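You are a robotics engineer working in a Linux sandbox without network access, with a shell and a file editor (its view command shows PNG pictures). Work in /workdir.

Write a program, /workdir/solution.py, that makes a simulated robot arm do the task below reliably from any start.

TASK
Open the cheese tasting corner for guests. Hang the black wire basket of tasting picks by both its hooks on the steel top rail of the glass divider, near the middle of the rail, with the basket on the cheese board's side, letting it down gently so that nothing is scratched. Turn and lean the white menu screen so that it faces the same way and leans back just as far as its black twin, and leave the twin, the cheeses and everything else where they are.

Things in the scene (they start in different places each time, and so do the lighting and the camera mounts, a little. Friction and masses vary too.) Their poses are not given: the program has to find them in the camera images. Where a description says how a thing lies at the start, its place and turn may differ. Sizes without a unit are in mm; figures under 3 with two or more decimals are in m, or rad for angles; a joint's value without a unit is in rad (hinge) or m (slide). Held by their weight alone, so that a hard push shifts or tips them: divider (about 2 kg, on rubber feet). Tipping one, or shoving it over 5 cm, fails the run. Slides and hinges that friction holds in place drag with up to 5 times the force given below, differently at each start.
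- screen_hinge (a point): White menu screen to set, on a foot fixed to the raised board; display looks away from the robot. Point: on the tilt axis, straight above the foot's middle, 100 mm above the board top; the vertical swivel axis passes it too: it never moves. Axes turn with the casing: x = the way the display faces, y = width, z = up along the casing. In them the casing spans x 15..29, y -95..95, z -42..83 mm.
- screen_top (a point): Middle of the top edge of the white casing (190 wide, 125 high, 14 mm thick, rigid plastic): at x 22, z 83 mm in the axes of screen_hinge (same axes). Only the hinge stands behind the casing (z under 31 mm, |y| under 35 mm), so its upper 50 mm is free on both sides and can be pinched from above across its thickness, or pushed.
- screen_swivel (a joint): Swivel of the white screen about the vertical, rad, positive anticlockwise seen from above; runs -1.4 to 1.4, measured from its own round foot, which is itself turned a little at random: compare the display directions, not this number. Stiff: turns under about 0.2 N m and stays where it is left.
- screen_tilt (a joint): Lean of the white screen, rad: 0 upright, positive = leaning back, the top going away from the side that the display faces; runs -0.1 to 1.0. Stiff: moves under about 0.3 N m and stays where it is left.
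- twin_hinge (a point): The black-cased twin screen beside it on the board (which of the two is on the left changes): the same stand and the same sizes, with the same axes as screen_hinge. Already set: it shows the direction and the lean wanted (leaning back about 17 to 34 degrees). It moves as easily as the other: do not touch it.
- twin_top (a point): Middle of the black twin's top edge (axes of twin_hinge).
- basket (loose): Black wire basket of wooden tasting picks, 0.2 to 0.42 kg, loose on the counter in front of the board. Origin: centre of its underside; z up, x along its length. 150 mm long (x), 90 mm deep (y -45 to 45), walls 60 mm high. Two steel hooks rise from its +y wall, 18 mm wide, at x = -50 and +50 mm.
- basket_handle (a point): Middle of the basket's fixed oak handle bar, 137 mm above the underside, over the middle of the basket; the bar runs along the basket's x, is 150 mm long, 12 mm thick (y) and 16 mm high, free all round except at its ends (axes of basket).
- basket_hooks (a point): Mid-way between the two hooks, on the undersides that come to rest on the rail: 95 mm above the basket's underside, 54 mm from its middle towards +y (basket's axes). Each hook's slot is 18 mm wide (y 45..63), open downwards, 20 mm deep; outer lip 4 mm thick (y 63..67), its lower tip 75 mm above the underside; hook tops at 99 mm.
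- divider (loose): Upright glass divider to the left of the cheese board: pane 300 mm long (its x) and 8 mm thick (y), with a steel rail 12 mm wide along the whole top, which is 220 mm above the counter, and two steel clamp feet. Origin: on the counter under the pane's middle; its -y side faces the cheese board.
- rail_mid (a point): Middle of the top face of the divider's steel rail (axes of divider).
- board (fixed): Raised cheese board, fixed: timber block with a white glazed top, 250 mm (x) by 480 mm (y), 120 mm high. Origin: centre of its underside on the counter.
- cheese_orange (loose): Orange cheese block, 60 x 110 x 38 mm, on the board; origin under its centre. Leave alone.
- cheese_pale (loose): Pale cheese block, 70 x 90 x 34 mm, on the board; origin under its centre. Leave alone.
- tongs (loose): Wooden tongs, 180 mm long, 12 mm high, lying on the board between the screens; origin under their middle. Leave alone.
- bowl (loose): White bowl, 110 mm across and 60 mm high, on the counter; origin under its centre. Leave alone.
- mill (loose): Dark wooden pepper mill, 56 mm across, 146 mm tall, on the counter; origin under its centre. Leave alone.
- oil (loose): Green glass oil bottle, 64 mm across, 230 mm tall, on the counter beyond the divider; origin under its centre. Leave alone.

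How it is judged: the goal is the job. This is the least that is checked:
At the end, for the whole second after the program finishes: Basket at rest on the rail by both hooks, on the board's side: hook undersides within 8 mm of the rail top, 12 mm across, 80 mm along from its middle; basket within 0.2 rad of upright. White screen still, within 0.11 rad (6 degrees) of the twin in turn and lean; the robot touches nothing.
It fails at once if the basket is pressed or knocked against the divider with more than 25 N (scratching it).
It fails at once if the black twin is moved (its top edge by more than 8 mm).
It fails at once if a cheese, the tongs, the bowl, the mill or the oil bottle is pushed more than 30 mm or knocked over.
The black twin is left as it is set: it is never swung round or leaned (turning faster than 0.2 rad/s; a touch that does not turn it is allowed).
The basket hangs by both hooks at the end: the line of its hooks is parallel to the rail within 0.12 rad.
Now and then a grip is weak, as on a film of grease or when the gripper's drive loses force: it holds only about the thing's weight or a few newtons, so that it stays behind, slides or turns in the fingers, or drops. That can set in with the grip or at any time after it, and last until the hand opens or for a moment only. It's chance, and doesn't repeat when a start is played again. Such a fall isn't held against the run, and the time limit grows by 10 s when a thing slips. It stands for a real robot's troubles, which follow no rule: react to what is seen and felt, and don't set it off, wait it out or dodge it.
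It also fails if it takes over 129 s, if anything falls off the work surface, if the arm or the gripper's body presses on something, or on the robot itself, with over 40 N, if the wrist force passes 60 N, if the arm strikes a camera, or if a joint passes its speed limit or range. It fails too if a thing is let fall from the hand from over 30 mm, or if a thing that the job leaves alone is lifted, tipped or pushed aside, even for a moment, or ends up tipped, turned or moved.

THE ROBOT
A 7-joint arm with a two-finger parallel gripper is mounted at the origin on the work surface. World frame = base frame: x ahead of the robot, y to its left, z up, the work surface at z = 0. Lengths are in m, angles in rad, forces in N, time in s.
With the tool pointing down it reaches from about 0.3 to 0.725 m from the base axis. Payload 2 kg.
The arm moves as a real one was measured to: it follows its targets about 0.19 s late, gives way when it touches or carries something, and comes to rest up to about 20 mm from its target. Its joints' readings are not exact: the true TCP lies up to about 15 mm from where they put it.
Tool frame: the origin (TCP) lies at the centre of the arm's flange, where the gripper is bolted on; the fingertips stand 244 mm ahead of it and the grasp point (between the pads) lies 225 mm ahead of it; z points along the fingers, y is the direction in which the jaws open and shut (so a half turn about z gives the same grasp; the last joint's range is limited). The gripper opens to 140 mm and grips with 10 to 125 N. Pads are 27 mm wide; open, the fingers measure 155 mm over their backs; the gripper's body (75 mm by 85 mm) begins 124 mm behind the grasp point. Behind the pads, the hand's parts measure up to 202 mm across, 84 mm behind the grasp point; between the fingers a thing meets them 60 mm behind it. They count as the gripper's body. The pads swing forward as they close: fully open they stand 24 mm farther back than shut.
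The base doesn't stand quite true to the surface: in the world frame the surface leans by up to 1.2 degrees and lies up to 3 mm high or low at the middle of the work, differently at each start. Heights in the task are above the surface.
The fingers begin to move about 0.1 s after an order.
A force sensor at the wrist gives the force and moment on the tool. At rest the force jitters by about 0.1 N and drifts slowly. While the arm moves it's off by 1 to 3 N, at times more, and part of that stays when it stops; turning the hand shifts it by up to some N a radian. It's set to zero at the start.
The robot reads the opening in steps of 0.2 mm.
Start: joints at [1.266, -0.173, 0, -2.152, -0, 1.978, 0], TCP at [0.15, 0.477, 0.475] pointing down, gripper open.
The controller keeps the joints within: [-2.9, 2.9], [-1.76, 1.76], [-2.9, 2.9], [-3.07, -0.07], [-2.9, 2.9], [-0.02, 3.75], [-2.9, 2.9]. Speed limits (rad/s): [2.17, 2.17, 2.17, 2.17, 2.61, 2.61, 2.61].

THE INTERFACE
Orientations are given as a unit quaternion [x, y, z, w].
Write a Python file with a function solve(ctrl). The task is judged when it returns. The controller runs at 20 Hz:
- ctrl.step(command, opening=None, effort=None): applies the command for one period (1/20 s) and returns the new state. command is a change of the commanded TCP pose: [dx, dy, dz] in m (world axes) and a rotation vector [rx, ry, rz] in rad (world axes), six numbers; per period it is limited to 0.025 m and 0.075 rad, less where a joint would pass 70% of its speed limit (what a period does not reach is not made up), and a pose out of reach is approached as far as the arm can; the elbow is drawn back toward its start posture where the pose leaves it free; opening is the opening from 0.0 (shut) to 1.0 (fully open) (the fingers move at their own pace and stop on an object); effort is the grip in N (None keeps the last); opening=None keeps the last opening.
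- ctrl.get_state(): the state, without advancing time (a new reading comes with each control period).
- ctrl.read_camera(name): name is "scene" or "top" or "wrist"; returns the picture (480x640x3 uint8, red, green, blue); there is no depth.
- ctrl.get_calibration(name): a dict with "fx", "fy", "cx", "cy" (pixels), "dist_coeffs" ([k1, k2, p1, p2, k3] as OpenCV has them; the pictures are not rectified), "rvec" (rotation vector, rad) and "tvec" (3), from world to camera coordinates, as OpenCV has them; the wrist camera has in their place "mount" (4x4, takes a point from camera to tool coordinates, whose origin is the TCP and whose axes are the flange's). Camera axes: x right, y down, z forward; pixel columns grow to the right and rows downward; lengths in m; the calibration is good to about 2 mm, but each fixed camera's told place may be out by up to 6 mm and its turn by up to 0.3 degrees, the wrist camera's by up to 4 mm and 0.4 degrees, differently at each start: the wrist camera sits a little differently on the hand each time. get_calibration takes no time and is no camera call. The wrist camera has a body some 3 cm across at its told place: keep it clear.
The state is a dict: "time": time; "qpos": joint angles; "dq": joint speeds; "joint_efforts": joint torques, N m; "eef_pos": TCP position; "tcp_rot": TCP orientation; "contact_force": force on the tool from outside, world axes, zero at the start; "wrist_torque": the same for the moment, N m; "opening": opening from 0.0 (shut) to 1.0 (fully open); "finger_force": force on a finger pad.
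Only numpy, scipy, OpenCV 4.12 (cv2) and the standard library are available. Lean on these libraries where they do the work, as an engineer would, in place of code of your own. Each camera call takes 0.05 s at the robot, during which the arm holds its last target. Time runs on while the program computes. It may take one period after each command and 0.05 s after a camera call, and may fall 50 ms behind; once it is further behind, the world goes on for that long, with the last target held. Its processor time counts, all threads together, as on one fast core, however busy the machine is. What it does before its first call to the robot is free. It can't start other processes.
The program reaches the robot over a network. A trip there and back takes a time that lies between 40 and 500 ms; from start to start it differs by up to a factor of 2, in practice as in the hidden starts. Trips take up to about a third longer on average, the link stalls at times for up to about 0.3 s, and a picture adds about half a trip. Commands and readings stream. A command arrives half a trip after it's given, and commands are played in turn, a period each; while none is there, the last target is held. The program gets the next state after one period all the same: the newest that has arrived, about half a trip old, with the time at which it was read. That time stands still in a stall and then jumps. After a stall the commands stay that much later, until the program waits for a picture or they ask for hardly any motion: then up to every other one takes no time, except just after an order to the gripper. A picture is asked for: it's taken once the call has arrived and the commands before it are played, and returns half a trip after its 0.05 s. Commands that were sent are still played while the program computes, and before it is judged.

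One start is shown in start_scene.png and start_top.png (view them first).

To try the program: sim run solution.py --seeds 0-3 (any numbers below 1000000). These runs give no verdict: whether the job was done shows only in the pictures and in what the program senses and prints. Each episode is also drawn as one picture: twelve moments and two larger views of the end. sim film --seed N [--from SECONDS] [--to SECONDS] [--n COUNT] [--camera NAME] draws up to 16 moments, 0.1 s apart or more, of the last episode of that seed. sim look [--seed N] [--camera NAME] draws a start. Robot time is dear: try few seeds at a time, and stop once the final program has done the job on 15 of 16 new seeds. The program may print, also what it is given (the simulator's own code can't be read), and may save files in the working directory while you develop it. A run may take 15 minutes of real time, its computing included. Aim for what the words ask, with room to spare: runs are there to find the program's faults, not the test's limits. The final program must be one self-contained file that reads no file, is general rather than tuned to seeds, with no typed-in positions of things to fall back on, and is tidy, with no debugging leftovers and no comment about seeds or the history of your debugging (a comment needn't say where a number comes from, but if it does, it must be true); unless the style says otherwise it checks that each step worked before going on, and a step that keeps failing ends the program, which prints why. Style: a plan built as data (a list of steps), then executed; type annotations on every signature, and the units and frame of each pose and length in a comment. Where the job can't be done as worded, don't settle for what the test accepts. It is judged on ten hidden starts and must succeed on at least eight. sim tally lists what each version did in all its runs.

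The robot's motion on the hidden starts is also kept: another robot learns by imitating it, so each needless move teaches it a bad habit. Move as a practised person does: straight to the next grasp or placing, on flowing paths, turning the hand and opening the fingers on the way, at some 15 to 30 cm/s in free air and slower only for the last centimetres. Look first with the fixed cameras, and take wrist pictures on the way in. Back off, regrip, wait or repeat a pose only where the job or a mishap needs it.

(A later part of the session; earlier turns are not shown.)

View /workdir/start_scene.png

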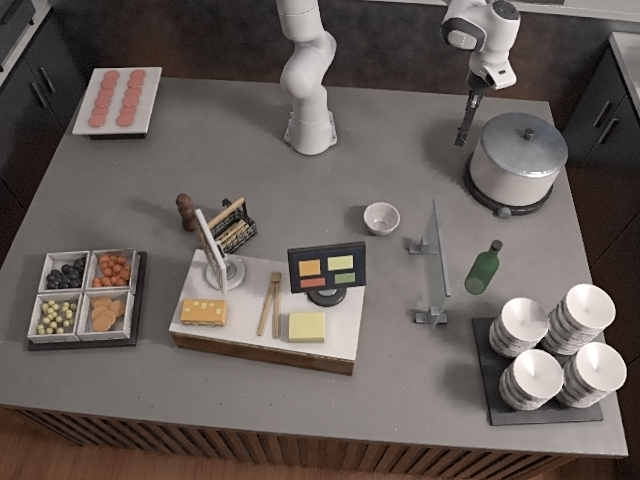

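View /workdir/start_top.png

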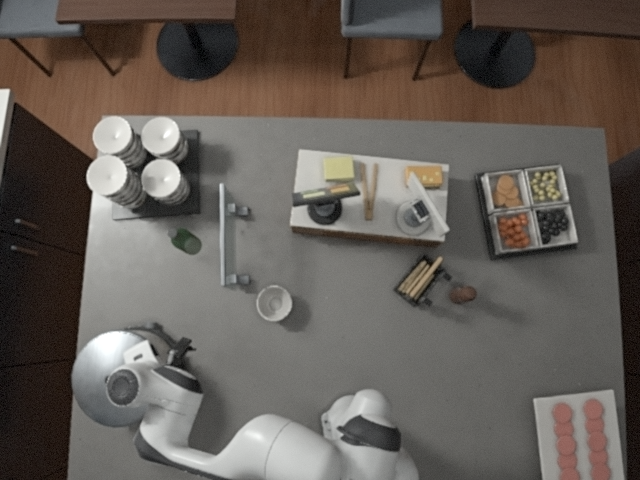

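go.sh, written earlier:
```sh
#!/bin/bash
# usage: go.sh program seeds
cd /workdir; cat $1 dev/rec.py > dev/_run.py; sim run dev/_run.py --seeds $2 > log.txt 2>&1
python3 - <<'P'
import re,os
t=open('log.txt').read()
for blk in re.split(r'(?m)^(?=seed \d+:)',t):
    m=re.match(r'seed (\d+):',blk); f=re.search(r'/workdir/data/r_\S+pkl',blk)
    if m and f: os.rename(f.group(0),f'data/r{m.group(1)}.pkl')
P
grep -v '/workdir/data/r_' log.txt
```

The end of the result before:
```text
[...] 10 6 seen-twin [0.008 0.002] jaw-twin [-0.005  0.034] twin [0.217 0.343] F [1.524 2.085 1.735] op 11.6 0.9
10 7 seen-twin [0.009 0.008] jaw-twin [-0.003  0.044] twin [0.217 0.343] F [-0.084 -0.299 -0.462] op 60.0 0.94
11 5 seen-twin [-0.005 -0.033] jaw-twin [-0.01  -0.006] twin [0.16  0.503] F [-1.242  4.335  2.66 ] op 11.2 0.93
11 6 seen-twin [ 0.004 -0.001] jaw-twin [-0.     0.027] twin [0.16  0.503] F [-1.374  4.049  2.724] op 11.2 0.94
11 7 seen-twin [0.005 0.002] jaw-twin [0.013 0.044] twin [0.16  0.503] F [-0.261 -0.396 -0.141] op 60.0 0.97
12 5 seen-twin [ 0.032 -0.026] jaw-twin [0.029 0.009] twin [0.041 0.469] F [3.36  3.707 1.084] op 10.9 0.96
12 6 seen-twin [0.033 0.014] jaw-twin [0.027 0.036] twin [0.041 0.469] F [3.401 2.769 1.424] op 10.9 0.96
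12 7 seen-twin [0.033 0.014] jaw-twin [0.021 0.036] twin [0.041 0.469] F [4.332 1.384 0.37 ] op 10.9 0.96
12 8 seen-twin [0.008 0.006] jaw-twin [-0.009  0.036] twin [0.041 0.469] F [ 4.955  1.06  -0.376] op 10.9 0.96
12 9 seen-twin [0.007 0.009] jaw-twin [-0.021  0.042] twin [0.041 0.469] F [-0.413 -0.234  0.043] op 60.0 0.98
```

```bash
cd /workdir && wc solution.py && sed -n 1,420p solution.py
```

```bash
cd /workdir && sed -n '421,$p' solution.py; cat dev/go.sh dev/rec.py
```

```text
 1042  6552 53996 solution.py
"""Open the cheese tasting corner: hang the basket on the rail, set the white screen like its twin.

Things are found by matching their edges in the two fixed pictures, and again in wrist pictures on
the way in. The job is the list PLAN at the end of the file; solve() executes it.

Conventions: lengths in m, angles in rad, forces in N, times in s, world frame, unless noted.
A "pose" is [x, y, z, yaw, pitch, roll]; a "frame" is the same as a 4x4 matrix (own -> parent).
The hand's frame has its origin at the grasp point, z towards the wrist and y along the jaws'
travel, so a hand pointing down has no pitch or roll.
"""
from __future__ import annotations

from dataclasses import dataclass
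from itertools import product
from typing import Any, Callable, Sequence

import cv2
import numpy as np
from scipy.interpolate import BPoly
from scipy.ndimage import convolve1d
from scipy.optimize import approx_fprime
from scipy.spatial.distance import cdist
from scipy.spatial.transform import Rotation

Array = np.ndarray
Numbers = Sequence[float] | Array
Model = Callable[[Array], Array]  # parameters (x, y, z, angles...) -> edges in the world

cv2.setNumThreads(1)


class StepFailed(Exception):
    """A step did not work; the message says why."""


class BasketLost(StepFailed):
    """The basket has left the hand and must be fetched again."""


# --------------------------------------------------------------------------------- geometry

def frame(pose: Numbers) -> Array:
    """The frame of a pose (m, rad); angles left out are zero."""
    matrix = np.eye(4)
    matrix[:3, :3] = Rotation.from_euler("ZYX", [*pose[3:], 0, 0, 0][:3]).as_matrix()
    matrix[:3, 3] = pose[:3]
    return matrix


def wrap(angle: float) -> float:
    """The same angle within -pi..pi."""
    return (angle + np.pi) % (2 * np.pi) - np.pi


def pose_of(matrix: Array) -> Array:
    """The pose (m, rad) of a frame."""
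    return np.r_[matrix[:3, 3], Rotation.from_matrix(matrix[:3, :3]).as_euler("ZYX")]


def apply(matrix: Array, points: Numbers) -> Array:
    """Points (m) taken from a frame's own axes to its parent's."""
    return np.asarray(points) @ matrix[:3, :3].T + matrix[:3, 3]


def span(middle: float, reach: float, step: float) -> Array:
    """Evenly spaced values covering middle +- reach."""
    count = int(np.ceil(reach / step - 1e-9))
    return middle + step * np.arange(-count, count + 1)


def grid(*axes: Numbers) -> Array:
    """All combinations of the axes' values, one to a row."""
    return np.stack(np.meshgrid(*axes, indexing="ij"), -1).reshape(-1, len(axes))


# ----------------------------------------------------------------------------- edge models
# Edges are arrays (n, 5, 3). Each sample holds its point (m), its tangent, the normals of the two
# faces that meet there (the second is zero on a flat patch) and the direction in which the picture
# gets brighter (zero if unknown). The builders take mm, in the thing's own axes.

BRIGHT, DARK, ANY = 1, -1, 0  # a part's shade against its surroundings


def box(xs: Numbers, ys: Numbers, zs: Numbers, step: float | Numbers, shade: int) -> Array:
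    """The edges of a box, sampled every `step` mm (one value, or one for each axis)."""
    limits, axes, samples = np.array([xs, ys, zs], float), np.eye(3), []
    for a, i, j in product(range(3), (0, 1), (0, 1)):
        b, c = (a + 1) % 3, (a + 2) % 3
        count = int(np.ceil(np.ptp(limits[a]) / np.broadcast_to(step, 3)[a]))
        first, second = axes[b] * (2 * i - 1), axes[c] * (2 * j - 1)
        for along in np.linspace(*limits[a], 2 * count + 1)[1::2]:
            point = axes[a] * along + axes[b] * limits[b, i] + axes[c] * limits[c, j]
            samples.append([point / 1000, axes[a], first, second, -shade * (first + second)])
    return np.array(samples)


def patch(xs: Numbers, ys: Numbers, zs: Numbers, step: float | Numbers, shade: int) -> Array:
    """The outline of a flat rectangle (mm) that faces along the axis in which it has no extent."""
    axis = int(np.argmin(np.ptp([xs, ys, zs], axis=1)))
    edges = box(xs, ys, zs, step, shade)
    edges = edges[edges[:, 2:4, axis].max(1) > 0]
    edges[:, 2], edges[:, 3], edges[:, 4, axis] = np.eye(3)[axis], 0, 0
    return edges


def ring(radius: float, height: float, shade: int) -> Array:
    """The rounded rim of a level disc (mm)."""
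    up, samples = np.array([0.0, 0.0, 1.0]), []
    for angle in np.linspace(0, 2 * np.pi, 40, endpoint=False):
        out = np.array([np.cos(angle), np.sin(angle), 0.0])
        samples.append([(radius * out + height * up) / 1000, np.cross(up, out),
                        (out + up) / np.sqrt(2), np.zeros(3), -shade * out])
    return np.array(samples)


def moved(matrix: Array, edges: Array) -> Array:
    """Edges taken from a frame's own axes to its parent's."""
    result = (edges.reshape(-1, 3) @ matrix[:3, :3].T).reshape(edges.shape)
    result[:, 0] += matrix[:3, 3]
    return result


def rigid(*parts: Array) -> Model:
    """A rigid thing; its parameters are its pose."""
    edges = np.concatenate(parts)
    return lambda pose: moved(frame(pose), edges)


def casing_frame(screen: Array) -> Array:
    """The frame of a screen's hinge, from [x, y, z, turn, lean] (m, rad, world)."""
    return frame([*screen[:4], -screen[4]])


def screen_model(shade: int, *marks: Array) -> Model:
    """A screen on its foot; its parameters are [x, y, z, turn, lean] of its hinge.

    The casing's edges are rounded, so its silhouette is that of a slightly smaller box.
    """
    casing = np.concatenate([box((16.5, 27.5), (-93.5, 93.5), (-40.5, 81.5), 8, shade), *marks])
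    foot = ring(53, -95, shade)
    return lambda screen: np.concatenate([moved(casing_frame(screen), casing),
                                          moved(frame(screen[:3]), foot)])


# The menu's four tiles and the dark display: y and z limits (mm, hinge axes), measured in pictures.
TILES = np.concatenate([patch((29.4, 29.4), ys, zs, 6, BRIGHT) for ys, zs in (
    ((-70.5, -19.6), (8.5, 50.0)), ((-0.7, 60.3), (16.4, 52.4)),
    ((-70.9, -9.9), (-24.4, -2.6)), ((14.5, 64.8), (-23.7, 3.0)))])
DISPLAY = patch((29.4, 29.4), (-86, 86), (-33, 73), 8, DARK)
EITHER_SCREEN = screen_model(ANY, TILES)
WHITE_SCREEN = screen_model(ANY, TILES, DISPLAY)
TWIN_SCREEN = screen_model(DARK, TILES)
BOARD = rigid(patch((-125, 125), (-240, 240), (120, 120), 20, BRIGHT))
RAIL_AFAR = rigid(box((-150, 150), (-6, 6), (-11, 0), 6, ANY))  # origin: middle of the rail's top
BASKET_AFAR = rigid(box((-75, 75), (-6, 6), (129, 145), 8, BRIGHT),
                    box((-75, 75), (-45, 45), (0, 60), 12, DARK))
# Seen from close above, the short edges that tell a thing's distance are sampled densely.
BASKET_TOP = np.concatenate([
    box((-75, 75), (-6, 6), (129, 145), (10, 1.5, 16), BRIGHT),
    patch((-75, 75), (-45, 45), (60, 60), 8, DARK),
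    *(hook[hook[:, 0, 1] > 0.0415] for x in (-50, 50)
      for hook in [patch((x - 9, x + 9), (41, 67), (99, 99), 2.5, DARK)])])
BASKET_FLOOR = patch((-71, 71), (-42, 42), (3, 3), (8, 90, 1), DARK)
FOOT = ring(53, -95, ANY)
RAIL_TOP = patch((-150, 150), (-5.6, 5.6), (0, 0), (4, 2, 1), BRIGHT)  # between its bevels
RAIL_TOP[RAIL_TOP[:, 0, 1] > 0, 4] = 0  # glare can make the counter beyond it the brighter
CASING_TOP = box((15, 29), (-95, 95), (70, 83), (1.5, 8, 13), ANY)

HINGE_HEIGHT = 0.220  # m above the counter
RAIL_HEIGHT = 0.220  # m above the counter
RAIL_HALF_WIDTH = 0.006  # m
HOOK_HEIGHT = 0.095  # m, the hooks' undersides in the basket's axes
HOOK_WALL = 0.045  # m, y of the slots' inner side in the basket's axes
SLOT_DEPTH = 0.020  # m
HANDLE_GRASP = 0.120  # m, height of the grasp point in the basket's axes
CASING_GRASP = (0.022, 0.0, 0.066)  # m, the grasp point in the hinge's axes


# ------------------------------------------------------------------------------------ vision

class View:
    """An undistorted picture with its camera's place, prepared for edge matching."""

    def __init__(self, image: Array, calibration: dict[str, Any], to_camera: Array,
                 blur: float) -> None:
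        """to_camera: frame taking world to camera axes; blur: tolerance of the search (px)."""
        self.matrix = np.array([[calibration["fx"], 0, calibration["cx"]],
                                [0, calibration["fy"], calibration["cy"]], [0, 0, 1]])
        self.to_camera = to_camera
        self.hidden = np.zeros(image.shape[:2], np.uint8)
        image = cv2.undistort(image, self.matrix, np.asarray(calibration["dist_coeffs"]))
        smooth = cv2.GaussianBlur(image.astype(np.float32), (0, 0), 0.7)
        # Channels: brightness (red, in which the oak stands out), red against blue, green.
        self.tone = cv2.transform(smooth, np.array([[1, 0, 0], [1, 0, -1], [-0.5, 1, -0.5]]))
        coarse, faint = cv2.GaussianBlur(self.tone, (0, 0), blur), 3.0  # grey levels a pixel
        gx, gy = (cv2.Sobel(coarse, -1, *order, scale=1 / 8) for order in ((1, 0), (0, 1)))
        xx, yy, xy = (cv2.transform(a, np.ones((1, 3))) for a in (gx * gx, gy * gy, gx * gy))
        # The gradient's direction, fading where faint: doubled (either sign), then with its sign.
        power = xx + yy + faint ** 2
        length = np.sqrt(gx[..., 0] ** 2 + gy[..., 0] ** 2 + faint ** 2)
        self.grain = cv2.merge([(xx - yy) / power, 2 * xy / power, gx[..., 0] / length, gy[..., 0] / length])

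    def rays(self, points: Array) -> Array:
        """Homogeneous pixel coordinates of world points (m)."""
        return apply(self.to_camera, points) @ self.matrix.T

    def project(self, points: Array) -> Array:
        """Pixels of world points (m)."""
        rays = self.rays(points)
        return rays[..., :2] / rays[..., 2:]

    def hide(self, corners: Array) -> None:
        """Ignore the part of the picture covered by a convex body (corners in m, world)."""
        cv2.fillConvexPoly(self.hidden, cv2.convexHull(self.project(corners).astype(np.int32)), 1)
        self.grain[self.hidden > 0] = 0

    def facing(self, edges: Array) -> Array:
        """Which samples lie on a silhouette, or on a patch that is not seen edge-on."""
        sight = np.linalg.inv(self.to_camera)[:3, 3] - edges[:, 0]
        sight /= np.linalg.norm(sight, axis=1, keepdims=True)
        cosines = np.einsum("nkj,nj->nk", edges[:, 2:4], sight)
        return np.where(edges[:, 3].any(1), cosines.prod(1) < 0, cosines[:, 0] > 0.35)

    def shown(self, edges: Array) -> Array:
        """Which samples face the camera, lie in the picture and are not hidden."""
        return self.facing(edges) & np.isfinite(self.brightness(edges[:, 0]))

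    def outline(self, edges: Array) -> tuple[Array, Array, Array]:
        """The samples' pixels, unit normals in the picture and signs of brightening along these."""
        pixels = self.project(edges[:, 0])
        tangents, brighter = (self.project(edges[:, 0] + 1e-3 * edges[:, k]) - pixels for k in (1, 4))
        normals = tangents[:, ::-1] * [1, -1] / (np.linalg.norm(tangents, axis=1)[:, None] + 1e-12)
        return pixels, normals, np.sign((brighter * normals).sum(1)) * edges[:, 4].any(1)

    def brightness(self, points: Array) -> Array:
        """The brightness (0..255) at world points (m); NaN where they cannot be seen."""
        pixels = self.project(points).astype(np.float32)[None]
        hidden = cv2.remap(self.hidden, pixels, None, cv2.INTER_NEAREST, borderValue=1)[0]
        return np.where(hidden, np.nan, cv2.remap(self.tone, pixels, None, cv2.INTER_LINEAR)[0, :, 0])

    def agreement(self, edges: Array, shifts: Array) -> Array:
        """How well the edges lie along the picture's (-1..1) when moved by each shift (m, world)."""
        edges = edges[self.facing(edges)]
        _, normals, signs = self.outline(edges)
        (nx, ny), either = normals.T, signs == 0
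        wanted = np.stack([either * (nx * nx - ny * ny), either * 2 * nx * ny, signs * nx, signs * ny], 1)
        rays = self.rays(edges[:, 0]).astype(np.float32)
        steps = (self.rays(shifts) - self.rays(np.zeros(3))).astype(np.float32)
        u, v, depth = (steps[:, k, None] + rays[:, k] for k in range(3))
        grain = cv2.remap(self.grain, u / depth, v / depth, cv2.INTER_NEAREST)
        return grain.reshape(len(shifts), -1) @ wanted.ravel().astype(np.float32) / len(edges)

    def nearest_edges(self, edges: Array, reach: float) -> tuple[Array, Array, Array]:
        """For each sample, the edge within about `reach` px: pixel, normal and weight (0..1)."""
        pixels, normals, signs = self.outline(edges)
        offsets = span(0, 2 * reach + 1, 0.5)
        across = pixels[:, None] + offsets[:, None] * normals[:, None]
        along = normals[:, None, ::-1] * [1.5, -1.5]
        profile = sum(cv2.remap(self.tone, (across + k * along).astype(np.float32), None,
                                cv2.INTER_LINEAR, borderMode=cv2.BORDER_REPLICATE)
                      for k in (-1, 0, 1)) / 3
        change = profile[:, 2:] - profile[:, :-2]
        slope = np.linalg.norm(change, axis=2) * (change[..., 0] * signs[:, None] >= 0)
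        before, peak, after, offsets = slope[:, :-2], slope[:, 1:-1], slope[:, 2:], offsets[2:-2]
        merit = (peak >= before) * (peak > after) * peak / (peak + 40)
        best = np.arange(len(edges)), (merit * np.exp(-0.5 * (offsets / reach) ** 2)).argmax(1)
        before, peak, after = before[best], peak[best], after[best]
        between = 0.25 * (before - after) / np.minimum(before - 2 * peak + after, -1e-9)
        offset = offsets[best[1]] + np.clip(between, -0.5, 0.5)
        weight = (merit[best] > 0) * peak ** 2 / (peak ** 2 + 36) * np.exp(-(offset / reach / 2) ** 2)
        return pixels + offset[:, None] * normals, normals, weight


def search(views: Sequence[View], model: Model, places: Array, angles: Array, thin: int = 1) -> Array:
    """The parameters that match best among all places (m, world) and rows of angles.

    Only every `thin`-th sample of the model is used.
    """
    middle, scores = places.mean(0), []
    for turn in angles:
        edges = model(np.r_[middle, turn])[::thin]
        scores.append(sum(view.agreement(edges, places - middle) for view in views))
    turn, place = np.unravel_index(np.argmax(scores), np.shape(scores))
    return np.r_[places[place], angles[turn]]


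def refine(views: Sequence[View], model: Model, start: Array, spread: Numbers,
           reaches: Numbers = (3, 2.5, 2, 1.5, 1.5, 1, 1)) -> tuple[Array, float]:
    """Fit a model's parameters to the edges; also give the share of its outline that was found.

    The parameters are drawn towards `start` with standard deviations `spread`. Each round looks
    for edges as far as the next of `reaches` (px).
    """
    scaled, found = np.zeros(len(start)), 0.0
    for reach in reaches:
        edges = model(start + scaled * spread)
        matches = [(view, shown, *view.nearest_edges(edges[shown], reach))
                   for view in views if (shown := view.shown(edges)).any()]
        if not matches:
            break

        def misfit(trial: Array) -> Array:
            points = model(start + trial * spread)[:, 0]
            return np.concatenate([trial] + [
                ((view.project(points[shown]) - pixels) * normals).sum(1) * np.sqrt(weights) / 0.7
                for view, shown, pixels, normals, weights in matches])

        scaled = scaled - np.linalg.lstsq(approx_fprime(scaled, misfit, 1e-4), misfit(scaled))[0]
        found = float(np.concatenate([match[-1] for match in matches]).mean())
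    return start + scaled * spread, found


def locate(view: View, model: Model, places: Array, heights: Array, angles: Array,
           spread: Numbers) -> tuple[Array, float]:
    """Find a thing in one close picture, where a wrong distance can match part of its outline.

    The search over `places` is made at each of the `heights` (m) and the best three are refined.
    """
    def score(rough: Array) -> float:
        return float(view.agreement(model(rough), np.zeros((1, 3)))[0])

    roughs = sorted((search([view], model, places + [0, 0, height], angles, thin=2)
                     for height in heights), key=score)
    fits = [refine([view], model, rough, spread, (4, 3, 2, 1.5, 1)) for rough in roughs[-3:]]
    return max(fits, key=lambda fit: fit[1])


def sure(name: str, fit: tuple[Array, float], least: float = 0.4) -> Array:
    """The fitted parameters, if enough of the thing's outline was found."""
    if fit[1] < least:
        raise StepFailed(f"cannot make out the {name} ({fit[1]:.0%} of its outline found)")
    return fit[0]


# ------------------------------------------------------------------------------------- robot

PERIOD = 0.05  # s
FULL_OPENING = 0.140  # m
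TOOL_IN_HAND = frame([0, 0, 0.225, 0, 0, np.pi])  # the TCP's frame in the hand's axes
FAST, APPROACH, SLOW, CREEP = 0.28, 0.10, 0.03, 0.012  # m/s
TURN_RATE = 1.3  # rad/s, the hand's fastest turn
WRIST_RANGE = 2.65  # rad, how far the last joint is willingly turned
SERVO_GAIN = np.array([0.2, 0.2, 0.15, 0.2, 0, 0])  # share of the pose's error trimmed a period
FORCE_LIMIT = 35.0  # N, at which any move is given up


def wrist_angle(hand: Array) -> float:
    """About where the last joint stands for a hand pose (world)."""
    return wrap(np.arctan2(hand[1], hand[0]) - hand[3])


def hand_pose(matrix: Array) -> Array:
    """The pose of a hand frame (world), its yaw counted so that the last joint never wraps."""
    pose = pose_of(matrix)
    pose[3] = np.arctan2(pose[1], pose[0]) - wrist_angle(pose)
    return pose


def curve(*controls: Array) -> Array:
    """Poses along the Bezier curve with these control poses."""
    return BPoly(np.array(controls)[:, None], [0, 1])(np.linspace(0, 1, 40))


def raised(pose: Array, height: float) -> Array:
    """A pose moved up by `height` (m)."""
    return pose + [0, 0, height, 0, 0, 0]


class Robot:
    """The arm, gripper and cameras. Poses are the hand's, in the world as the joints tell it."""

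    def __init__(self, ctrl: Any) -> None:
        self.ctrl = ctrl
        self.state: dict[str, Any] = ctrl.get_state()
        self.goal = self.pose  # where the hand should be now
        self.trim = np.zeros(6)  # added to the goal to make up for friction and sag
        self.sent = frame(self.goal) @ TOOL_IN_HAND  # the commanded TCP frame
        self.history = [(self.goal, self.trim)] * 40  # one entry a period
        self.readings = [self.state]  # one state a period
        self.opening, self.effort = FULL_OPENING, 40.0  # as ordered: m, N
        self.trip = 0.5  # s, network round trip; lowered as pictures show it to be less

    @property
    def pose(self) -> Array:
        """The hand's pose as last read."""
        tool = frame(self.state["eef_pos"])
        tool[:3, :3] = Rotation.from_quat(self.state["tcp_rot"]).as_matrix()
        return hand_pose(tool @ np.linalg.inv(TOOL_IN_HAND))

    @property
    def gap(self) -> float:
        """The distance between the pads (m)."""
        return self.state["opening"] * FULL_OPENING

    @property
    def force(self) -> Array:
        """The outside force on the hand (N, world), smoothed."""
        return np.mean([state["contact_force"] for state in self.readings[-4:]], axis=0)

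    @property
    def moment(self) -> Array:
        """The outside moment at the wrist (N m, world), smoothed."""
        return np.mean([state["wrist_torque"] for state in self.readings[-4:]], axis=0)

    @property
    def squeeze(self) -> float:
        """The most force on a pad (N) over the last few readings."""
        return max(state["finger_force"] for state in self.readings[-3:])

    @property
    def lag(self) -> int:
        """Periods from giving a command to reading its effect."""
        return round((self.trip + 0.22) / PERIOD)

    def tick(self, goal: Array, servo: bool = False) -> None:
        """Aim at a pose for one period; with `servo`, trim out the error in place and yaw."""
        if servo:
            # The reading answers an earlier goal, and does not yet show the trim added since.
            earlier = np.array([entry[0] for entry in self.history[-self.lag - 4:-self.lag + 3]])
            errors = earlier - self.pose
```

```text
            error = errors[np.linalg.norm(errors[:, :3], axis=1).argmin()]
            pending = self.trim - self.history[-self.lag][1]
            most = np.repeat([0.025, 0.08], 3)
            self.trim = np.clip(self.trim + SERVO_GAIN * (error - pending), -most, most)
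        self.goal = goal
        self.history.append((goal, self.trim))
        wanted = frame(goal + self.trim) @ TOOL_IN_HAND
        shift = wanted[:3, 3] - self.sent[:3, 3]
        turn = Rotation.from_matrix(wanted[:3, :3] @ self.sent[:3, :3].T).as_rotvec()
        command = np.r_[shift, turn] / max(1, np.linalg.norm(shift) / 0.024, np.linalg.norm(turn) / 0.072)
        self.sent[:3, 3] += command[:3]
        self.sent[:3, :3] = Rotation.from_rotvec(command[3:]).as_matrix() @ self.sent[:3, :3]
        self.state = self.ctrl.step(command, opening=self.opening / FULL_OPENING, effort=self.effort)
        self.readings.append(self.state)

    def move(self, *legs: tuple[Array, float], servo: bool = False,
             until: Callable[[], bool] = lambda: False, turn_rate: float = TURN_RATE) -> bool:
        """Follow legs (one pose or several, speed in m/s) in one flowing motion.

        Returns True if `until` came true, which ends the motion.
        """
        poses = np.vstack([self.goal] + [leg[0] for leg in legs])
        speeds = np.concatenate([np.full(len(np.atleast_2d(path)), speed) for path, speed in legs])
        steps = np.diff(poses, axis=0)
        times = np.r_[0, np.cumsum(np.maximum(np.linalg.norm(steps[:, :3], axis=1) / speeds,
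                                              np.linalg.norm(steps[:, 3:], axis=1) / turn_rate))]
        half = 6 if speeds.max() > APPROACH else 4  # periods, half the time taken to change speed
        clock = np.arange(1 - half, times[-1] / PERIOD + half) * PERIOD
        track = np.stack([np.interp(clock, times, column) for column in poses.T], 1)
        window = np.hanning(2 * half + 1)
        for goal in convolve1d(track, window / window.sum(), axis=0, mode="nearest"):
            self.tick(goal, servo)
            if np.linalg.norm(self.force) > FORCE_LIMIT:
                self.relax()
                raise StepFailed("the hand met something hard")
            if until():
                return True
        return False

    def hold(self, seconds: float, servo: bool = False,
             until: Callable[[], bool] = lambda: False) -> bool:
        """Keep the goal for a time; returns True if `until` came true, which ends the wait."""
        for _ in range(round(seconds / PERIOD)):
            if until():
                return True
            self.tick(self.goal, servo)
        return until()

    def near(self, tolerance: Numbers) -> bool:
        """Whether the hand is within `tolerance` (m, rad) of its goal along each of its own axes."""
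        error = pose_of(np.linalg.inv(frame(self.goal)) @ frame(self.pose))
        return bool(np.all(np.abs(error) < tolerance))

    def drop_trim(self) -> None:
        """Start afresh from the pose now commanded, which does not change."""
        self.goal, self.trim = self.goal + self.trim, np.zeros(6)

    def anchor(self) -> None:
        """Take the resting hand's pose as the goal, and what it lacks to the command as the trim."""
        self.goal, self.trim = self.pose, self.goal + self.trim - self.pose
        self.history += [(self.goal, self.trim)] * (self.lag + 4)

    def relax(self) -> None:
        """Stop pushing: make the pose where the hand is the goal."""
        self.drop_trim()
        for goal in np.linspace(self.goal, self.pose, 6)[1:]:
            self.tick(goal)

    def picture(self, camera: str) -> Array:
        """Take a picture, learning the network's delay from the time that takes."""
        before = self.ctrl.get_state()["time"]
        image = self.ctrl.read_camera(camera)
        self.state = self.ctrl.get_state()
        waited = self.state["time"] - before
        if before > 0:
            self.trip = min(self.trip, max(0.04, (waited - PERIOD) / 1.5))
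        self.history += [(self.goal, self.trim)] * round(waited / PERIOD)
        return image

    def fixed_view(self, camera: str) -> View:
        """A picture from a fixed camera, placed as its calibration says."""
        calibration = self.ctrl.get_calibration(camera)
        to_camera = frame(calibration["tvec"])
        to_camera[:3, :3] = Rotation.from_rotvec(calibration["rvec"]).as_matrix()
        return View(self.picture(camera), calibration, to_camera, blur=0.7)

    def wrist_view(self) -> View:
        """A wrist picture, taken once the arm has caught up, with the fingers masked out."""
        self.hold(0.3)
        image = self.picture("wrist")
        self.anchor()
        calibration, hand = self.ctrl.get_calibration("wrist"), frame(self.pose)
        to_camera = np.linalg.inv(hand @ TOOL_IN_HAND @ calibration["mount"])
        view = View(image, calibration, to_camera, blur=2.0)
        inner = self.gap / 2
        for side in (-1, 1):  # pads and linkages: m, hand's axes
            view.hide(apply(hand, grid((-0.017, 0.017), side * np.array([inner + 0.003, inner + 0.014]),
                                       (-0.022, 0.06))))
            view.hide(apply(hand, grid((-0.018, 0.018), side * np.array([inner + 0.003, inner + 0.05]),
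                                       (0.035, 0.13))))
        view.hide(apply(hand, grid((-0.008, 0.04), (-0.07, 0.07), (0.124, 0.13))))
        return view


# --------------------------------------------------------------------------------------- job

HANDLE_OPENING, CASING_OPENING = 0.050, 0.060  # m between the pads on the way in and out
HANDLE_GRIP, CASING_GRIP = 70.0, 110.0  # N
HELD, PRIED = 0.005, 0.019  # m, limits of the pads' distance when flat on the handle or the casing
LOOK_HEIGHT = 0.085  # m above a grasp, where the wrist picture is taken
STANDOFF_HEIGHT = 0.060  # m above hanging, where the rail is sighted
REACH_SAG = 0.004  # m by which things seem higher to the arm at the rail's reach than at the basket's
RAIL_GAP = 0.0005  # m left between the rail and the inner side of the hooks' slots
SCREEN_TOLERANCE = 0.03  # rad, in turn and in lean


class Job:
    """What is known about the scene, and the steps of the plan."""

    board: Array  # [x, y, z, yaw] of the board
    basket: Array  # [x, y, z, yaw] of the basket where it stands
    rail: Array  # [x, y, z, yaw] of the middle of the rail's top
    white: Array  # [x, y, z, turn, lean] of the white screen's hinge
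    twin: Array  # the same for the twin
    scene_to_camera: Array  # frame taking the world to the scene camera's axes, after alignment
    white_in_scene: Array  # the white screen as the scene camera places it
    grip: Array  # the hand's frame in the axes of the thing it holds or reaches for
    sight: float  # sideways run per drop of the wrist camera's line of sight to the rail

    def __init__(self, ctrl: Any) -> None:
        self.robot = Robot(ctrl)
        self.basket_strayed = False  # whether it has slipped from the hand since it was last seen
        self.rail_gap = RAIL_GAP  # m
        self.offset = np.zeros(3)  # m, world: places as the arm finds them, less the fixed cameras' places

    # ---- looking

    def survey(self) -> None:
        """Find the board, the screens, the rail and the basket with the fixed cameras."""
        views = [self.robot.fixed_view("scene"), self.robot.fixed_view("top")]
        self.board = self.align_on_board(views)
        board = frame(self.board)
        self.scene_to_camera = views[0].to_camera

        # One screen stands on each half of the board; the twin's foot is the darker.
        screens = [search(views, EITHER_SCREEN,
                          apply(board, grid(span(-0.05, 0.035, 0.005), span(side * 0.14, 0.03, 0.005),
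                                            [HINGE_HEIGHT])),
                          grid(span(0, 1.4, 0.1), span(0.25, 0.3, 0.15)), thin=2) for side in (-1, 1)]
        foot = ring(42, -92, ANY)[:, 0]
        twin, white = sorted(screens, key=lambda screen: np.median(views[1].brightness(foot + screen[:3])))
        self.twin = self.read_display(views[0], TWIN_SCREEN, twin, "twin")
        self.white = sure("white screen", self.fit_screen(views, WHITE_SCREEN, white))
        self.white_in_scene = self.white.copy()
        for view, screen in product(views, (self.white, self.twin)):
            view.hide(apply(casing_frame(screen), grid((0.011, 0.033), (-0.099, 0.099), (-0.046, 0.087))))

        # The rail is to the left of the board, the basket between the board and the robot.
        places = grid(span(-0.13, 0.18, 0.012), span(0.45, 0.15, 0.003), [RAIL_HEIGHT])
        rail = search(views, RAIL_AFAR, apply(board, places), grid(span(0, 0.3, 0.02)), thin=2)
        self.rail = sure("rail", refine(views, RAIL_AFAR, rail, [0.02, 0.02, 0.001, 0.1]))
        places = grid(span(-0.28, 0.11, 0.007), span(0, 0.26, 0.007), [0])
        self.basket = self.find_basket(views, apply(board, places), span(0, np.pi / 2, 0.1))

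    @staticmethod
    def align_on_board(views: Sequence[View]) -> Array:
        """Shift the fixed views until they agree on the board, and return its [x, y, z, yaw]."""
        within_reach = grid(span(0.65, 0.2, 0.008), span(0, 0.35, 0.008), [0])
        rough = search(views, BOARD, within_reach, grid(span(0, 0.32, 0.04)))
        places = grid(span(rough[0], 0.024, 0.003), span(rough[1], 0.024, 0.003), [0])
        fits = [sure("board", refine([view], BOARD,
                                     search([view], BOARD, places, grid(span(rough[3], 0.04, 0.01))),
                                     [0.02, 0.02, 1e-5, 0.1])) for view in views]
        board = np.mean(fits, axis=0)
        for view, fit in zip(views, fits):
            view.to_camera = view.to_camera @ frame(fit) @ np.linalg.inv(frame(board))
        return board

    @staticmethod
    def find_basket(views: Sequence[View], places: Array, yaws: Array) -> Array:
        """The standing basket's [x, y, z, yaw]. Both sides are searched for its hooks."""
        rough = search(views, BASKET_AFAR, places, grid(yaws))
        basket = sure("basket", refine(views, BASKET_AFAR, rough, [0.02, 0.02, 0.001, 0.1]), 0.3)
        for view in views:  # the hooks show only against the bare counter
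            view.hide(apply(frame(basket), np.vstack([grid((-0.078, 0.078), (-0.048, 0.048), (0, 0.062)),
                                                      grid((-0.078, 0.078), (-0.009, 0.009), [0.148])])))
        across = (-0.054, -0.05, -0.046, 0.046, 0.05, 0.054)  # m, basket's axes
        hooks = np.vstack([grid(across, (0.046, 0.051, 0.056, 0.061), [0.099]), grid(across, [0.043], (0.08, 0.09))])
        beside = hooks - np.outer(np.sign(hooks[:, 0]), [0.022, 0, 0])

        def hook_evidence(pose: Array) -> float:
            on, off = (np.concatenate([view.brightness(apply(frame(pose), points)) for view in views])
                       for points in (hooks, beside))
            return float(np.nansum(np.minimum(np.abs(off - on) / (off + on + 1), 0.12) - 0.03))

        return max((basket, basket + [0, 0, 0, np.pi]), key=hook_evidence)

    @staticmethod
    def fit_screen(views: Sequence[View], model: Model, rough: Array) -> tuple[Array, float]:
        """A screen's [x, y, z, turn, lean] near a rough guess, in the fixed views."""
        x, y, _, turn, lean = rough
        places = grid(span(x, 0.008, 0.002), span(y, 0.008, 0.002), [HINGE_HEIGHT])
        closer = search(views, model, places, grid(span(turn, 0.12, 0.03), span(lean, 0.15, 0.05)))
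        return refine(views, model, closer, [0.02, 0.02, 0.001, 0.2, 0.2])

    def read_display(self, view: View, model: Model, rough: Array, name: str) -> Array:
        """A screen's [x, y, z, turn, lean] by its tiles alone, which look alike on both screens."""
        screen = sure(name, self.fit_screen([view], model, rough))
        return sure(name, refine([view], lambda fit: moved(casing_frame(fit), TILES),
                                 np.r_[screen[:2], HINGE_HEIGHT, screen[3:]], [0.02, 0.02, 1e-5, 0.3, 0.3]))

    @staticmethod
    def place_basket(view: View, base: Array, places: Array, heights: Array, angles: Array) -> tuple[Array, float]:
        """The frame (world) of the basket's grasp point in a wrist picture, and the share found.

        It is looked for at `places` and `heights` (m, world axes) from the frame `base`, turned
        against it by the rows of `angles`.
        """
        def grasp_frame(offset: Array) -> Array:
            return frame(offset[:3]) @ base @ frame([0, 0, 0, *offset[3:]])

        def model(*parts: Array) -> Model:
            edges = moved(frame([0, 0, -HANDLE_GRASP]), np.concatenate(parts))
            return lambda offset: moved(grasp_frame(offset), edges)

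        spread = [0.01, 0.01, 0.01, 0.03, 0.04, 0.02]
        offset, _ = locate(view, model(BASKET_TOP, BASKET_FLOOR), places, heights, angles, spread)
        offset, found = refine([view], model(BASKET_TOP), offset, spread, (1.5, 1, 1))
        return grasp_frame(offset), found

    def find_in_hand(self, view: View) -> None:
        """Measure how the basket sits between the pads: it may have slid or swung."""
        hand = frame(self.robot.pose)
        base = hand @ frame([0, 0, 0, np.pi * (self.grip[0, 0] < 0)])
        places = grid(span(0, 0.018, 0.002), span(0, 0.006, 0.002), [0]) @ hand[:3, :3].T
        grasp = sure("basket in the hand", self.place_basket(
            view, base, places, span(-0.015, 0.025, 0.005), grid([0], span(0, 0.42, 0.07), [0])))
        self.grip = np.linalg.inv(grasp @ frame([0, 0, -HANDLE_GRASP])) @ hand

    def screen_error(self, view: View) -> Array:
        """How far the white screen must still turn and lean (rad), by the scene camera."""
        x, y, _, turn, lean = self.white_in_scene
        places = grid(span(x, 0.008, 0.004), span(y, 0.008, 0.004), [HINGE_HEIGHT])
        on_the_way = [span((start + end) / 2, abs(end - start) / 2 + 0.05, 0.12)
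                      for start, end in zip((turn, lean), self.twin[3:])]
        rough = search([view], WHITE_SCREEN, places, grid(*on_the_way), thin=2)
        error = self.twin[3:] - self.read_display(view, WHITE_SCREEN, rough, "white screen")[3:]
        self.white[3:] = self.twin[3:] - error
        return error

    def basket_hangs(self, view: View) -> bool:
        """Whether the scene camera shows the basket on the rail, where it was put."""
        x, y, z, yaw = pose_of(self.hanging(0, 0))[:4] - [*self.offset, 0]
        places = grid(span(x, 0.03, 0.003), span(y, 0.018, 0.003), [z])
        rough = search([view], BASKET_AFAR, places, grid(span(yaw, 0.04, 0.04)))
        return refine([view], BASKET_AFAR, np.r_[rough, 0, 0], [0.01, 0.01, 0.002, 0.05, 0.02, 0.05])[1] > 0.5

    def scene_view(self) -> View:
        """A new picture from the scene camera, aligned as in the survey."""
        view = self.robot.fixed_view("scene")
        view.to_camera = self.scene_to_camera
< truncated lines 262-366 >
... + half_turn]), places,
                                  span(0, 0.02, 0.005), grid(span(0, 0.06, 0.03), [0], [0]))
                for half_turn in (0, np.pi)]  # the hooks may be on either side
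        self.basket = raised(pose_of(sure("basket", max(fits, key=lambda fit: fit[1]))), -HANDLE_GRASP)[:4]
        self.basket_strayed = False
        if not self.offset.any():
            self.offset = self.basket[:3] - [x, y, -REACH_SAG]
            for thing in (self.board, self.rail, self.white, self.twin):
                thing[:3] += self.offset

    def grip_basket(self) -> None:
        """Take the basket by the middle of its handle."""
        self.pinch(self.handle_grasp(), HANDLE_GRIP)

    def screen_clearance(self, hands: Array) -> float:
        """The least distance (m, seen from above) from the carried basket to either screen."""
        screens = np.vstack([EITHER_SCREEN(screen)[::2, 0] for screen in (self.white, self.twin)])
        outline = apply(np.linalg.inv(self.grip), BASKET_TOP[::5, 0])
        swept = np.vstack([apply(frame(hand), outline) for hand in hands])
        return float(cdist(swept[:, :2], screens[:, :2]).min())

    def carry_basket(self) -> None:
        """Lift the basket and bring it, round the screens, to a little short of the rail."""
        robot = self.robot
        robot.drop_trim()
        room = self.screen_clearance(hand_pose(self.hanging(0, 0) @ self.grip)[None])
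        end = hand_pose(self.hanging(np.clip(room / 2, 0.02, 0.032), STANDOFF_HEIGHT) @ self.grip)
        grasp = robot.goal
        start = raised(grasp, 0.015) - [0, max(0.0, 0.11 - self.rail_distance(frame(grasp))), 0, 0, 0, 0]
        top = np.r_[start[0] - 0.03, start[1], end[2] + 0.02, start[3:]]
        wanted = min(0.045, self.screen_clearance(end[None]) - 0.003)
        for detour in np.arange(0, 0.25, 0.02):  # m towards the robot
            late = end - [detour, max(0.0, 0.06 - detour / 2), 0, 0, 0, 0]
            path = curve(start, top, top - [detour / 2, 0, 0, 0, 0, 0], late, late, end)
            if self.screen_clearance(path[10::2]) > wanted:
                break
        if robot.move((start, APPROACH), (path[:-4], FAST), (path[-4:], APPROACH),
                      until=lambda: self.basket_lost() or robot.squeeze < HANDLE_GRIP / 5):
            self.check_holding()
            self.put_back(np.vstack([grasp, path]))
            raise BasketLost("the grip went weak, so the basket was put down again")

    def put_back(self, path: Array) -> None:
        """Take the basket back along the hand poses (world) by which it came, and let go of it."""
        robot = self.robot
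        back = path[np.linalg.norm(path - robot.goal, axis=1).argmin()::-1]
        level = robot.force[2]
        robot.move(*((pose, 2 * SLOW if pose[2] < path[0, 2] + 0.06 else 2 * APPROACH) for pose in back),
                   until=lambda: self.basket_lost() or robot.force[2] > max(level, 0) + 5)
        robot.hold(robot.lag * PERIOD)
        self.check_holding()
        self.let_go(HANDLE_OPENING, 0.0)

    def sight_rail(self) -> None:
        """Measure the held basket and the rail in one wrist picture."""
        view = self.robot.wrist_view()
        self.check_holding()
        self.find_in_hand(view)
        basket = frame(self.robot.pose) @ np.linalg.inv(self.grip)
        view.hide(apply(basket, grid((-0.078, 0.078), (-0.047, 0.047), (0.0, 0.062))))
        view.hide(apply(basket, grid((-0.062, -0.038), (0.04, 0.069), (0.075, 0.1))))
        view.hide(apply(basket, grid((0.038, 0.062), (0.04, 0.069), (0.075, 0.1))))
        places = apply(frame(self.rail), grid([0], span(0, 0.03, 0.0005), [0]))
        rough = search([view], rigid(RAIL_TOP), places, grid(span(self.rail[3], 0.05, 0.01)))
        # One picture cannot tell the rail's height, so that is held fixed.
        self.rail = sure("rail", refine([view], rigid(RAIL_TOP), rough, [0.005, 0.005, 1e-6, 0.02]))
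        self.rail[:3] = apply(frame(self.rail), [self.hooks_at()[0], 0, 0])  # this near the middle will do
        _, aside, above = np.linalg.inv(view.to_camera @ frame(self.rail))[:3, 3]
        self.sight = -aside / above

    def lower_basket(self) -> None:
        """Bring the hooks over the rail and let them down until it takes the weight.

        The hooks' mouths come in along the camera's line of sight to the rail, so that they meet
        it even where its height was misjudged. Their inner sides just brush it, and feeling that
        proves that the outer lips have gone past it.
        """
        robot = self.robot
        level, moment, brushed = robot.force, robot.moment, False

        def over(height: float, clear: float = 0.0) -> Array:
            return hand_pose(self.hanging(self.rail_gap + clear, height) @ self.grip)

        def on_sight_line(above: float) -> Array:
            return over(SLOT_DEPTH + above, self.sight * above)

        def blocked() -> bool:
            return np.linalg.norm((robot.force - level)[:2]) > 3 or self.basket_lost()

        def lined_up() -> bool:
            _, y, z, yaw, _, _ = self.hooks_at()
            off_line = y + self.rail_gap + self.sight * (z - SLOT_DEPTH)
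            return abs(off_line - 0.001) + 0.05 * abs(yaw) < 0.003 or blocked()

        def landed() -> bool:
            nonlocal brushed
            lift = robot.force[2] - level[2]
            brushed |= bool(lift < 1.5 and (moment - robot.moment) @ frame(self.rail)[:3, 0] > 0.12)
            return lift > 2.5 or self.basket_lost()

        felt = False
        if not robot.move((on_sight_line(0.028), 2 * SLOW), (on_sight_line(0.016), SLOW),
                          servo=True, until=blocked):
            robot.hold(robot.lag * PERIOD, True, blocked)
            robot.hold(2.5, True, lined_up)
        if not blocked():
            level = robot.force
            felt = robot.move((on_sight_line(-0.006), SLOW), (over(-0.03, -0.006 * self.sight), CREEP), until=landed)
            robot.hold(0.2)
        height = self.hooks_at()[2]
        if self.basket_lost():
            if self.basket_hangs(self.scene_view()):
                return
            self.check_holding()
        if felt and height < (SLOT_DEPTH if brushed else SLOT_DEPTH / 4):
            return
        if felt:  # a lip may sit on the rail
            self.rail_gap -= 0.002
        robot.move((over(STANDOFF_HEIGHT, 0.004), 2 * SLOW), (over(STANDOFF_HEIGHT, 0.025), 2 * SLOW))
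        raise StepFailed(f"the hooks stopped {height * 1000:+.0f} mm from the rail's top")

    def release_basket(self) -> None:
        """Let go of the handle."""
        self.let_go(HANDLE_OPENING, 0.0)

    # ---- the screen

    def casing_grasp(self) -> Array:
        """The hand's pose (world) on the white casing, leant sideways where the reach is long."""
        casing = casing_frame(self.white)
        place = apply(casing, CASING_GRASP)
        distance = np.linalg.norm(place[:2])
        outward = np.clip(2 * casing[:2, 1] @ place[:2] / distance, -1, 1)
        slant = frame([*CASING_GRASP, 0, 0, outward * np.clip(2.5 * (distance - 0.63), 0, 0.22)])
        self.choose_grip([slant @ frame([0, 0, 0, yaw]) for yaw in (np.pi / 2, -np.pi / 2)],
                         [casing, casing_frame(np.r_[self.white[:3], self.twin[3:]])])
        return hand_pose(casing @ self.grip)

    def reach_screen(self) -> None:
        """Bring the hand over the white screen and place it with the wrist camera."""
        robot = self.robot
        robot.drop_trim()
        robot.opening = CASING_OPENING
        look = frame(self.casing_grasp()) @ frame([0, 0, LOOK_HEIGHT])
        back = np.clip(2 * (np.linalg.norm(look[:2, 3]) - 0.67), 0, 0.15)  # rad, eases a long reach
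        look = hand_pose(look @ frame([0, 0, 0, 0, 0, back * np.sign(look[0, 1])]))
        if np.linalg.norm(look[:2] - robot.goal[:2]) > 0.08:
            clear = raised(robot.goal, 0.05)
            top = np.r_[clear[:2], look[2] + 0.045, clear[3:]]
            robot.move((clear, 1.5 * APPROACH), (curve(clear, top, top, raised(look, 0.035), look), FAST))
        else:
            robot.move((look, 1.5 * APPROACH))
        view = robot.wrist_view()
        x, y, z, turn, lean = self.white
        # The casing is white on white, so the board's outline and the foot guide the search.
        around = np.concatenate([moved(frame(-self.white_in_scene[:3] - self.offset), BOARD(self.board)), FOOT])

        def casing(screen: Array) -> Array:
            return moved(casing_frame(screen), CASING_TOP)

        def in_place(screen: Array) -> Array:
            return np.concatenate([casing(screen), moved(frame(screen[:3]), around)])

        rough, _ = locate(view, in_place, grid(span(x, 0.027, 0.003), span(y, 0.027, 0.003), [0]),
                          span(z, 0.015, 0.005), grid(span(turn, 0.15, 0.03), span(lean, 0.06, 0.06)),
                          [0.02, 0.02, 0.01, 0.1, 0.04])
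        places = grid(span(rough[0], 0.01, 0.002), span(rough[1], 0.01, 0.002), [0])
        self.white = sure("white screen", locate(view, casing, places, span(rough[2], 0.008, 0.004),
                                                 grid(span(rough[3], 0.02, 0.02), [lean]), [0.02, 0.02, 0.005, 0.1, 0.001]), 0.3)

    def grip_screen(self) -> None:
        """Pinch the white casing from above."""
        self.pinch(self.casing_grasp(), CASING_GRIP)

    def set_screen(self) -> None:
        """Swing the casing about its hinge until the scene camera shows it set like the twin."""
        robot = self.robot
        aim = self.white.copy()
        error = self.twin[3:] - aim[3:]
        error += [0.01, 0.02] * np.sign(error)  # the arm gives way to the hinges' drag
        for _ in range(4):
            arc = np.linspace(aim, aim := aim + [0, 0, 0, *error], 20)[1:]
            robot.move((np.array([hand_pose(casing_frame(screen) @ self.grip) for screen in arc]), APPROACH),
                       turn_rate=0.7, until=lambda: not HELD < robot.gap < PRIED)
            robot.hold(0.3)
            error = self.screen_error(self.scene_view())
            if np.abs(error).max() < SCREEN_TOLERANCE:
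                return
            if np.abs(error).max() > 0.2 or not HELD < robot.gap < PRIED:
                break
        self.let_go(CASING_OPENING, 0.06)
        raise StepFailed(f"the casing does not follow the fingers (turn, lean left: {error.round(2)} rad)")

    def release_screen(self) -> None:
        """Let go of the casing and draw the hand clear."""
        self.let_go(CASING_OPENING, LOOK_HEIGHT)

    def check_screen(self) -> None:
        """See that the screen stayed as set."""
        turn, lean = -self.screen_error(self.scene_view())
        print(f"white screen against its twin: turn {turn:+.3f} rad, lean {lean:+.3f} rad")
        if max(abs(turn), abs(lean)) > 2 * SCREEN_TOLERANCE:
            raise StepFailed("the screen moved on release")

    def check_basket(self) -> None:
        """See that the basket still hangs."""
        if not self.basket_hangs(self.scene_view()):
            raise StepFailed("the basket is not seen on the rail")


# -------------------------------------------------------------------------------------- plan

@dataclass(frozen=True)
class Step:
    """One step of the plan, and the action from which to go on if it fails."""
    name: str
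    action: Callable[[Job], None]
    retry_from: Callable[[Job], None]


PLAN = [
    Step("survey the counter", Job.survey, Job.survey),
    Step("reach for the basket", Job.reach_basket, Job.reach_basket),
    Step("grip the handle", Job.grip_basket, Job.reach_basket),
    Step("carry the basket", Job.carry_basket, Job.carry_basket),
    Step("sight the rail", Job.sight_rail, Job.sight_rail),
    Step("lower the basket", Job.lower_basket, Job.sight_rail),
    Step("release the basket", Job.release_basket, Job.release_basket),
    Step("reach for the white screen", Job.reach_screen, Job.reach_screen),
    Step("grip the casing", Job.grip_screen, Job.reach_screen),
    Step("turn and lean the screen", Job.set_screen, Job.reach_screen),
    Step("release the screen", Job.release_screen, Job.release_screen),
    Step("check the screen", Job.check_screen, Job.reach_screen),
    Step("check the basket", Job.check_basket, Job.check_basket),
]
TRIES = 4  # of any one step


def solve(ctrl: Any) -> None:
    """Execute the plan; a step that keeps failing ends the program."""
    job = Job(ctrl)
    actions = [step.action for step in PLAN]
    failures = [0] * len(PLAN)
    index = 0
    while index < len(PLAN):
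        step = PLAN[index]
        try:
            step.action(job)
            print(f"{job.robot.state['time']:5.1f} s  done: {step.name}")
            index += 1
        except StepFailed as failure:
            failures[index] += 1
            print(f"{job.robot.state['time']:5.1f} s  failed to {step.name}: {failure}")
            if failures[index] >= TRIES:
                print(f"giving up: could not {step.name} in {TRIES} tries")
                return
            index = actions.index(Job.reach_basket if isinstance(failure, BasketLost) else step.retry_from)
#!/bin/bash
# usage: go.sh program seeds
cd /workdir; cat $1 dev/rec.py > dev/_run.py; sim run dev/_run.py --seeds $2 > log.txt 2>&1
python3 - <<'P'
import re,os
t=open('log.txt').read()
for blk in re.split(r'(?m)^(?=seed \d+:)',t):
    m=re.match(r'seed (\d+):',blk); f=re.search(r'/workdir/data/r_\S+pkl',blk)
    if m and f: os.rename(f.group(0),f'data/r{m.group(1)}.pkl')
P
grep -v '/workdir/data/r_' log.txt

import pickle as _pk, time as _tm
class _Rec:
    def __init__(s,c): s.c=c; s.log=[]; s.pics=[]; s.cal={n:c.get_calibration(n) for n in('scene','top','wrist')}
    def step(s,cmd,opening=None,effort=None):
        st=s.c.step(cmd,opening=opening,effort=effort); s.log.append((np.array(cmd),opening,effort,st)); return st
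    def get_state(s): return s.c.get_state()
    def get_calibration(s,n): return s.c.get_calibration(n)
    def read_camera(s,n):
        b=s.c.get_state(); im=s.c.read_camera(n); s.pics.append((n,im,b,s.c.get_state(),len(s.log))); return im
_solve=solve
def solve(ctrl):
    r=_Rec(ctrl)
    try: _solve(r)
    finally:
        f=f'/workdir/data/r_{_tm.time():.3f}.pkl'
        _pk.dump(dict(log=r.log,pics=r.pics,cal=r.cal,notes=globals().get('NOTES')),open(f,'wb')); print(f)
NOTES=[]
_refine=refine
def refine(views,model,start,spread,*a):
    r=_refine(views,model,start,spread,*a); e=model(r[0])
    NOTES.append((r[0],r[1],start,[(v.uid,v.project(e[v.shown(e),0]),v.to_camera.copy()) for v in views])); return r
_vi=View.__init__; _cnt=[0]
def _init(s,*a,**k): _vi(s,*a,**k); s.uid=_cnt[0]; _cnt[0]+=1
View.__init__=_init
_ha=Job.hooks_at; _lb=Job.release_basket
def _rel(j):
    print('   hooks',(j.hooks_at()*1e3).round(1),'F',j.robot.force.round(1),'trip',round(j.robot.trip,2)); _lb(j)
Job.release_basket=_rel
PLAN[:]=[Step(s.name,_rel,_rel) if s.action is _lb else s for s in PLAN]
```

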